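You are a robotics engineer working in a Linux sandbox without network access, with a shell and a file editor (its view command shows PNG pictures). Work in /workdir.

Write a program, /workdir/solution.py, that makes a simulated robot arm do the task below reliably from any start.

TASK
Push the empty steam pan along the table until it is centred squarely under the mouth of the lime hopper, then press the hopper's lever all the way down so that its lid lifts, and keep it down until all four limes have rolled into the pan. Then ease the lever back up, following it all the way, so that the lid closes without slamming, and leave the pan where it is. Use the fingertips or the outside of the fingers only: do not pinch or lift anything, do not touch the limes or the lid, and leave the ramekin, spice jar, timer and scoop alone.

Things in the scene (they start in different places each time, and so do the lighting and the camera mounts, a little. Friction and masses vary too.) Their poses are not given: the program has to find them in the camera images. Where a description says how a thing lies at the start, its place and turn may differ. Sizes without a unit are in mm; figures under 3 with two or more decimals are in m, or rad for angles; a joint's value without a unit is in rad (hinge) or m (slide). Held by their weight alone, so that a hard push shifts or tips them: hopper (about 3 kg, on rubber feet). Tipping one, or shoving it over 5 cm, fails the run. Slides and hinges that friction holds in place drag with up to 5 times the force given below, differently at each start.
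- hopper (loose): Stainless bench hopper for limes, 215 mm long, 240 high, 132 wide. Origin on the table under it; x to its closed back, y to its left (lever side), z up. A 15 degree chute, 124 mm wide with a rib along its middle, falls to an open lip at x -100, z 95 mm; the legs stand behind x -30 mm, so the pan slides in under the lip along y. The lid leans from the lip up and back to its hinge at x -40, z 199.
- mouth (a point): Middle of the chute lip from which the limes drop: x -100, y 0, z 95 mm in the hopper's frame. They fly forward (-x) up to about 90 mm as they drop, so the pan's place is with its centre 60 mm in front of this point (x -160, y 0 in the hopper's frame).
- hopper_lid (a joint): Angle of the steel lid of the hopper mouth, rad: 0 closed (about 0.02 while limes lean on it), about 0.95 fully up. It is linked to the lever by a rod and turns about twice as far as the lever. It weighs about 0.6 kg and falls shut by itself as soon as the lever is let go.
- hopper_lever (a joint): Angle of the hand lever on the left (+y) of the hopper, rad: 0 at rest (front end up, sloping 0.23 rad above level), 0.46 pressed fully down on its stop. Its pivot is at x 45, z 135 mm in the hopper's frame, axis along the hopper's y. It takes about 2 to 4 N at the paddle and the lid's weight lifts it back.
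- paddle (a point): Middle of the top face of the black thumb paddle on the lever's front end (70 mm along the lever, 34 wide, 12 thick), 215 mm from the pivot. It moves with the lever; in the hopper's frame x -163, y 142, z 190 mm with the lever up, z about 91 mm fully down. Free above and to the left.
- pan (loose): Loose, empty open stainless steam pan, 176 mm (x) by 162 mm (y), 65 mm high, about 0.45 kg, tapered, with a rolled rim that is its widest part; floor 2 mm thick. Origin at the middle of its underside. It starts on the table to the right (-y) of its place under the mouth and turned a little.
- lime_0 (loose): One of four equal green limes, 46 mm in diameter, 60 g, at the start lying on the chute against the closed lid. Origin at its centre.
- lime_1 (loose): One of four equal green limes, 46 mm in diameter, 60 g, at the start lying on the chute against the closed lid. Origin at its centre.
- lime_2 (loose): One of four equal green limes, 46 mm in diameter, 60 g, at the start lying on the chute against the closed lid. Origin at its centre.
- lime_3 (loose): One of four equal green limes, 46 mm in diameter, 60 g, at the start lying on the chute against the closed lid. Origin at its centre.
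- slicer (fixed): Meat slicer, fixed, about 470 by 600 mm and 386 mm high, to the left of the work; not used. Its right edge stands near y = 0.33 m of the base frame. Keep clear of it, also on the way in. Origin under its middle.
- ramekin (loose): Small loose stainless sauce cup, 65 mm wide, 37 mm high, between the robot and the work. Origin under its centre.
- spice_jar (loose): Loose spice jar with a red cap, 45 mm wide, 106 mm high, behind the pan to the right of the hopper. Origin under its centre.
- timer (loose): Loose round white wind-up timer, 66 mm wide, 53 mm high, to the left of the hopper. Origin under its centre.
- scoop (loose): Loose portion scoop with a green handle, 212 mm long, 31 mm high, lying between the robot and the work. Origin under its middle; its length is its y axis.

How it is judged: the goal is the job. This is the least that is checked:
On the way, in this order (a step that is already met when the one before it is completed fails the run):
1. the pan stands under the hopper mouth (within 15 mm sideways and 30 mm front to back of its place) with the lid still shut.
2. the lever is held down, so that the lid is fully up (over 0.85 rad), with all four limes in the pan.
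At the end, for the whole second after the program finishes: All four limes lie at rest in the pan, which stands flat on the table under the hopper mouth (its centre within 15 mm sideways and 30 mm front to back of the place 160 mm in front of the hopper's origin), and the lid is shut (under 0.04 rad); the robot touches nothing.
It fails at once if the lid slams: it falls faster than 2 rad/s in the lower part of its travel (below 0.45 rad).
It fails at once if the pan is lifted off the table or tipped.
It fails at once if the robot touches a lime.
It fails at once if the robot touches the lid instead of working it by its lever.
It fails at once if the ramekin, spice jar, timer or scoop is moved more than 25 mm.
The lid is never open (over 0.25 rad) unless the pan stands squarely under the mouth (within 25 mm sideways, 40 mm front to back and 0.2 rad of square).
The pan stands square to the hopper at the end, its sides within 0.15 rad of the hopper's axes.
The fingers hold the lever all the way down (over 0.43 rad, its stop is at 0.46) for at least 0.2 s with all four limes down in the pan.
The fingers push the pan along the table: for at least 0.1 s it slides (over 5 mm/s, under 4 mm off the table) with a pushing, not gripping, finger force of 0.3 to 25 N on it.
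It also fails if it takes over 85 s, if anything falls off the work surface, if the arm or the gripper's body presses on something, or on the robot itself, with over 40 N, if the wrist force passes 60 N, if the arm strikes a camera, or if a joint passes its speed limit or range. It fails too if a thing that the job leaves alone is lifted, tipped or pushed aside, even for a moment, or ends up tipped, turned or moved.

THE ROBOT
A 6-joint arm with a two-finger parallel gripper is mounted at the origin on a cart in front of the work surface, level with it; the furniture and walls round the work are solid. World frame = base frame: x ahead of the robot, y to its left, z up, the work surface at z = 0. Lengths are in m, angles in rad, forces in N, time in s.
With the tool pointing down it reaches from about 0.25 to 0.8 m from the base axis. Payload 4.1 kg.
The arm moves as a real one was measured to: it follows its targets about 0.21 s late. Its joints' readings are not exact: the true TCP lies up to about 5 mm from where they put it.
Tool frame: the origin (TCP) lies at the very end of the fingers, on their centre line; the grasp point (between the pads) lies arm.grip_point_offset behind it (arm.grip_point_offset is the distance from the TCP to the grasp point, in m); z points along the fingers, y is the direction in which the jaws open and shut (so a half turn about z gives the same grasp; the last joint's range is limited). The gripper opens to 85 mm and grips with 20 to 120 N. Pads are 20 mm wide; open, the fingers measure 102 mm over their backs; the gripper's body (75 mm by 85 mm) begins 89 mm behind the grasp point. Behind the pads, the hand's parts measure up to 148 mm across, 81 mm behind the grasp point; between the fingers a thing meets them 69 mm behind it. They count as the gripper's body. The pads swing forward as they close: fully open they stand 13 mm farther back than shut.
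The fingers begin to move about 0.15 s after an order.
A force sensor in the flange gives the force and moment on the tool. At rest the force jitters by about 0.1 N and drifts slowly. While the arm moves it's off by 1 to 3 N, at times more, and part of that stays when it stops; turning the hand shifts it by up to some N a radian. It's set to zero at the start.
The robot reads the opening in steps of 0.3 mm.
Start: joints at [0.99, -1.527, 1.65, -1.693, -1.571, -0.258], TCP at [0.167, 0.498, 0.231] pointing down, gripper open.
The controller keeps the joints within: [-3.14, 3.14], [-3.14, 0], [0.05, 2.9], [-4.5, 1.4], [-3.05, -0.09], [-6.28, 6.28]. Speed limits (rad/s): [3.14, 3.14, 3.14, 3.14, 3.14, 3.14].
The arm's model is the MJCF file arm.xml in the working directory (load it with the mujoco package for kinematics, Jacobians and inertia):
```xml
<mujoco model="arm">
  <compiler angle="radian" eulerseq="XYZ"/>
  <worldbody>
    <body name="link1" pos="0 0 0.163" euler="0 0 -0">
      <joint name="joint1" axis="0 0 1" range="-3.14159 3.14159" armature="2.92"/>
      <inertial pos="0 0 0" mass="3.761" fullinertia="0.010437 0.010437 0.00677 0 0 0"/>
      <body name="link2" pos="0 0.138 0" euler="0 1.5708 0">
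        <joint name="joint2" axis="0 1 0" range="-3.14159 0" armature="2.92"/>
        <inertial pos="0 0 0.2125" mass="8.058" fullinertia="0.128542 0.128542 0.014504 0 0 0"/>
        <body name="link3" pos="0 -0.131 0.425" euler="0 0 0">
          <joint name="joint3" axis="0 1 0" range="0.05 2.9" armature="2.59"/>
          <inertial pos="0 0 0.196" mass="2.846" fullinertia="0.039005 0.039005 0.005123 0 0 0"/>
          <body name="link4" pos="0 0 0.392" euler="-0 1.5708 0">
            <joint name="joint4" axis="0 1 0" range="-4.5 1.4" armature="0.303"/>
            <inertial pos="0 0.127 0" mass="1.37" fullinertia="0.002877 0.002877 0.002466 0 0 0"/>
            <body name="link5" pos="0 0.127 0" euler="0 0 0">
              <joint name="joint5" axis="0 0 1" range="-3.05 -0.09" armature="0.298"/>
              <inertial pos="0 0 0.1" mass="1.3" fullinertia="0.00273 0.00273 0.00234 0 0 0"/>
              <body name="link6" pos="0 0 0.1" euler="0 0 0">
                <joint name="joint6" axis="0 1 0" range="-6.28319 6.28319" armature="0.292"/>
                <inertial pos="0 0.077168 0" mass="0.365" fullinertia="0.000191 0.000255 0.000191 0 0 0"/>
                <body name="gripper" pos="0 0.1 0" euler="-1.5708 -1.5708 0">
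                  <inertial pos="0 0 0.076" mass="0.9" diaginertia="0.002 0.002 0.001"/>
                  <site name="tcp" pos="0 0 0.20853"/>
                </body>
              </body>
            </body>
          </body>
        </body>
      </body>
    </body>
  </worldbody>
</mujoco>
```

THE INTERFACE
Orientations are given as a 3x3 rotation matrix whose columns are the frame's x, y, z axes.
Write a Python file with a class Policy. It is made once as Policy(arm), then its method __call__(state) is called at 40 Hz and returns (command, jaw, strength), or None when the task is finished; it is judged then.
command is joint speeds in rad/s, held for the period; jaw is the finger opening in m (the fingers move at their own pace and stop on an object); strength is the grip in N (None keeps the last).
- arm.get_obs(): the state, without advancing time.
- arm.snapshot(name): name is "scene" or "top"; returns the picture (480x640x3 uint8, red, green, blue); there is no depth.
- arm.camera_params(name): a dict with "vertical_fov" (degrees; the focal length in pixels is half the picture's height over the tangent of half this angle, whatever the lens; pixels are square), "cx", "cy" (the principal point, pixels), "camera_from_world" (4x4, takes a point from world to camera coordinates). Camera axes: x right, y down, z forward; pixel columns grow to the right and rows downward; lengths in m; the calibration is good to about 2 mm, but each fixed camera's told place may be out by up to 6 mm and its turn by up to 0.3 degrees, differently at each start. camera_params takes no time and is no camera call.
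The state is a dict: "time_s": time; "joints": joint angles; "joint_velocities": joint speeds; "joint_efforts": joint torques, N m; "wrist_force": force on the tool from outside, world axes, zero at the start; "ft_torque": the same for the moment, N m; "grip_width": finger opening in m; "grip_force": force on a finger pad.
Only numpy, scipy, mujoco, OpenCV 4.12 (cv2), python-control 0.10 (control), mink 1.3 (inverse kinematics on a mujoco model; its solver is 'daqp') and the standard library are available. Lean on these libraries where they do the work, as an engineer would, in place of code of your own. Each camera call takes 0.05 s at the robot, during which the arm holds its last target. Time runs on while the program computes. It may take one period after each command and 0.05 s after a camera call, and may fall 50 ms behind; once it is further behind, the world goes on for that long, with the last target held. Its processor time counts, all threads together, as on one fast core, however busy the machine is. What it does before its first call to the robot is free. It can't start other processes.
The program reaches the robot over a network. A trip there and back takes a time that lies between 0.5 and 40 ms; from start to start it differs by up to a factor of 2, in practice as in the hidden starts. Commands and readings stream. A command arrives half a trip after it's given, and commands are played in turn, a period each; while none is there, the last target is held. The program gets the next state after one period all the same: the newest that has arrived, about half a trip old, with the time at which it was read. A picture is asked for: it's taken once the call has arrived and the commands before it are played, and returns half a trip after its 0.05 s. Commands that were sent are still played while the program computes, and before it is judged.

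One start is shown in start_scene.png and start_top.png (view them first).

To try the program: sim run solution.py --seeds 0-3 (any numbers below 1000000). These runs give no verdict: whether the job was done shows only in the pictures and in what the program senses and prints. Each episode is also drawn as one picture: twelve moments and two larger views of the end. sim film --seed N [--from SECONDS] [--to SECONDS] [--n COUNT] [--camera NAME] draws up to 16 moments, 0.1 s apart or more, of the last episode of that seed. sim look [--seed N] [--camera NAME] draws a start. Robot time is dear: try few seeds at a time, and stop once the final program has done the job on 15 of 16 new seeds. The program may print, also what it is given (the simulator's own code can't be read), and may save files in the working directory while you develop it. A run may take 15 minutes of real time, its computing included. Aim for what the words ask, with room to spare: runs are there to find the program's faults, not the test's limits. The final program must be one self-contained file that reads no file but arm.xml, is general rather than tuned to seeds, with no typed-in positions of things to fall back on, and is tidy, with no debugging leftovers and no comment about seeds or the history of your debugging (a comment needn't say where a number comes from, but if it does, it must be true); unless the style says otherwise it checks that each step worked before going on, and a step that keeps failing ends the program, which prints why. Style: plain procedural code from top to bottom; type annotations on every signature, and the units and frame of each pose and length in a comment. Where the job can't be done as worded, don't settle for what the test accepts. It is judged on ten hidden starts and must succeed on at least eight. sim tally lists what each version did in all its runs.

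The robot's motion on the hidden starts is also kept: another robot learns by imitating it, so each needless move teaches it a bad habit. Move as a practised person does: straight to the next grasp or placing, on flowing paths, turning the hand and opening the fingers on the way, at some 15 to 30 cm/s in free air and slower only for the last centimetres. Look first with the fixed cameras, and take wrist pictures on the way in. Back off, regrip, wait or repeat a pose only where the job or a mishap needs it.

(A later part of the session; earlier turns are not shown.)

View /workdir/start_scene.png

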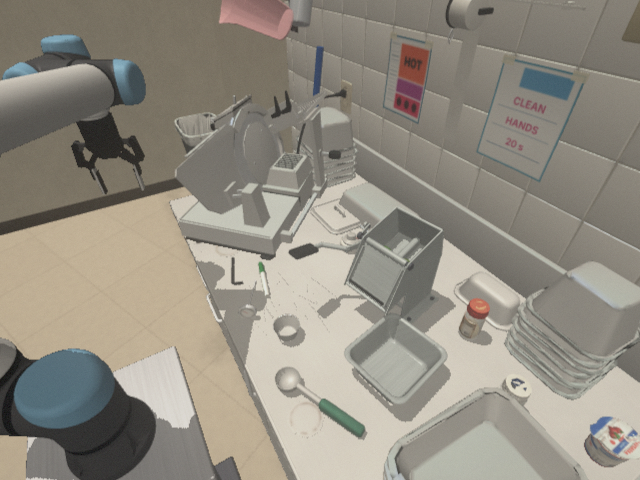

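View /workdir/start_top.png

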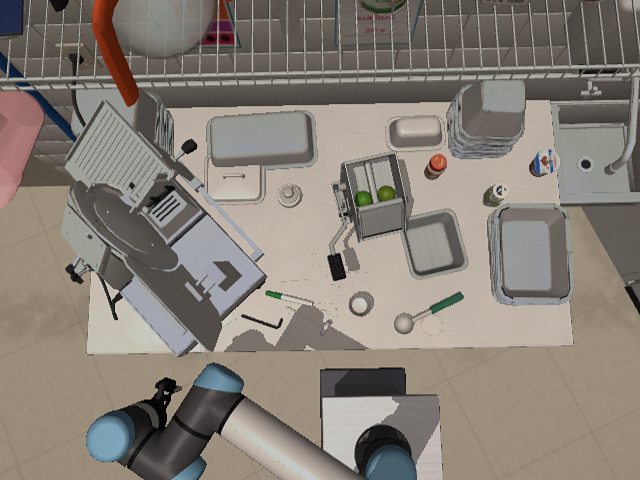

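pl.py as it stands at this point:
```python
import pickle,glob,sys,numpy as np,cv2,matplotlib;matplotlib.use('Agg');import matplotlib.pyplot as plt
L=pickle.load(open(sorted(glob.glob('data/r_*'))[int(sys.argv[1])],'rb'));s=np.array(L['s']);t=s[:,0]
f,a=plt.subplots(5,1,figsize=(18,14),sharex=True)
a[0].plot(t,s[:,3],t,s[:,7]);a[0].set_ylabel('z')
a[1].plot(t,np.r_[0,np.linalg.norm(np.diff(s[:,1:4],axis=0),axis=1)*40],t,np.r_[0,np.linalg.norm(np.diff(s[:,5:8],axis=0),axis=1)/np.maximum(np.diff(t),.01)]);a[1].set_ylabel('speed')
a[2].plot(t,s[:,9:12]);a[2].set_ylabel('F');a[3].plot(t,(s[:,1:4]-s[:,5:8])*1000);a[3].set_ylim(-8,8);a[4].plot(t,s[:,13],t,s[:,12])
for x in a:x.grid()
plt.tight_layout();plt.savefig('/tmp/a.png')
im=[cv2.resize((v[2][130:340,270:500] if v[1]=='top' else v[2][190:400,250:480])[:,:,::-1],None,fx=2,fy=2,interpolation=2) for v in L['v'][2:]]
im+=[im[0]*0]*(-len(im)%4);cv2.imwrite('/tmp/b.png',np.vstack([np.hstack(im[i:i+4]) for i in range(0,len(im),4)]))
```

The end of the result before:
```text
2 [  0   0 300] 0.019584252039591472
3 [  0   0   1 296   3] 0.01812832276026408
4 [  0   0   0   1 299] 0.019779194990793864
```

```bash
cd /workdir; cat solution.py wrap.txt > dev.py; sim run dev.py --seeds 0,7,11,15 2>&1 || true; cat > pl2.py <<'E'
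import pickle,glob,sys,numpy as np,cv2,matplotlib;matplotlib.use('Agg');import matplotlib.pyplot as plt
F=sorted(glob.glob('data/r_*'))[-int(sys.argv[1]):];f,a=plt.subplots(len(F),2,figsize=(19,3*len(F)));rows=[]
for x,fn in zip(a,F):
    L=pickle.load(open(fn,'rb'));s=np.array(L['s']);t=s[:,0]
    x[0].plot(t,s[:,9:12]);x[0].grid();x[1].plot(t[1:],np.linalg.norm(np.diff(s[:,5:8],axis=0),axis=1)/np.maximum(np.diff(t),.01),t,s[:,7]);x[1].grid()
    V=L['v'];rows.append(np.hstack([cv2.resize((v[2][130:340,260:490] if v[1]=='top' else v[2][180:390,240:470])[:,:,::-1],None,fx=1.65,fy=1.65,interpolation=2) for v in [V[0],V[2],V[3],V[-2],V[-1]]]))
plt.tight_layout();plt.savefig('/tmp/a.png');cv2.imwrite('/tmp/b.png',np.vstack(rows))
E
python pl2.py 4
```

View /tmp/a.png

View /tmp/b.png

```text
seed 0: ran (15.45 s, 0.07 s of it while the program computed)
  peaks (forces smoothed over 0.04 s; joint_speed as a share of its limit): {'wrist_N': 9.21, 'joint_speed': 0.32}
  printed:
      match top hopper [0.63]
      match scene hopper [0.54]
      match top pan [0.47]
      match top pan [0.46]
    pan off its place: +7 mm lengthways, -35 mm sideways, +0.03 rad
      match top pan [0.45]
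    pan off its place: -3 mm lengthways, +0 mm sideways, -0.01 rad
    lever on its stop at 5.9 N, -4 mm from expected
      paddle 0.65
    stopped: only 2 limes are seen in the pan at the end
seed 7: ran (19.29 s, 0.08 s of it while the program computed)
  peaks (forces smoothed over 0.04 s; joint_speed as a share of its limit): {'wrist_N': 9.83, 'joint_speed': 0.33}
  printed:
      match top hopper [0.75]
      match scene hopper [0.61]
      match top pan [0.58]
      match top pan [0.48]
    pan off its place: -1 mm lengthways, -40 mm sideways, +0.04 rad
      match top pan [0.51]
    pan off its place: -0 mm lengthways, +3 mm sideways, +0.02 rad
    lever on its stop at 6.2 N, -5 mm from expected
    stopped: only 3 limes are seen in the pan
seed 11: ran (15.01 s, 0.06 s of it while the program computed)
  peaks (forces smoothed over 0.04 s; joint_speed as a share of its limit): {'wrist_N': 10.05, 'joint_speed': 0.32}
  printed:
      match top hopper [0.75]
      match scene hopper [0.49]
      match top pan [0.53]
      match top pan [0.5]
    pan off its place: -4 mm lengthways, -42 mm sideways, -0.03 rad
      match top pan [0.48]
    pan off its place: -0 mm lengthways, -5 mm sideways, +0.03 rad
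    lever on its stop at 5.8 N, -6 mm from expected
      paddle 0.75
    done: four limes in the pan, lid shut
seed 15: ran (15.64 s, 0.06 s of it while the program computed)
  peaks (forces smoothed over 0.04 s; joint_speed as a share of its limit): {'wrist_N': 7.94, 'joint_speed': 0.31}
  printed:
      match top hopper [0.66]
      match scene hopper [0.59]
      match top pan [0.53]
      match top pan [0.43]
    pan off its place: -1 mm lengthways, -39 mm sideways, +0.02 rad
      match top pan [0.45]
    pan off its place: -2 mm lengthways, -0 mm sideways, -0.01 rad
    lever on its stop at 6.6 N, -4 mm from expected
      paddle 0.74
    done: four limes in the pan, lid shut
seed 0 drawn, picture: /workdir/pics/film_25_0.png
seed 7 drawn, picture: /workdir/pics/film_25_7.png
seed 11 drawn, picture: /workdir/pics/film_25_11.png
seed 15 drawn, picture: /workdir/pics/film_25_15.png
4 run
```

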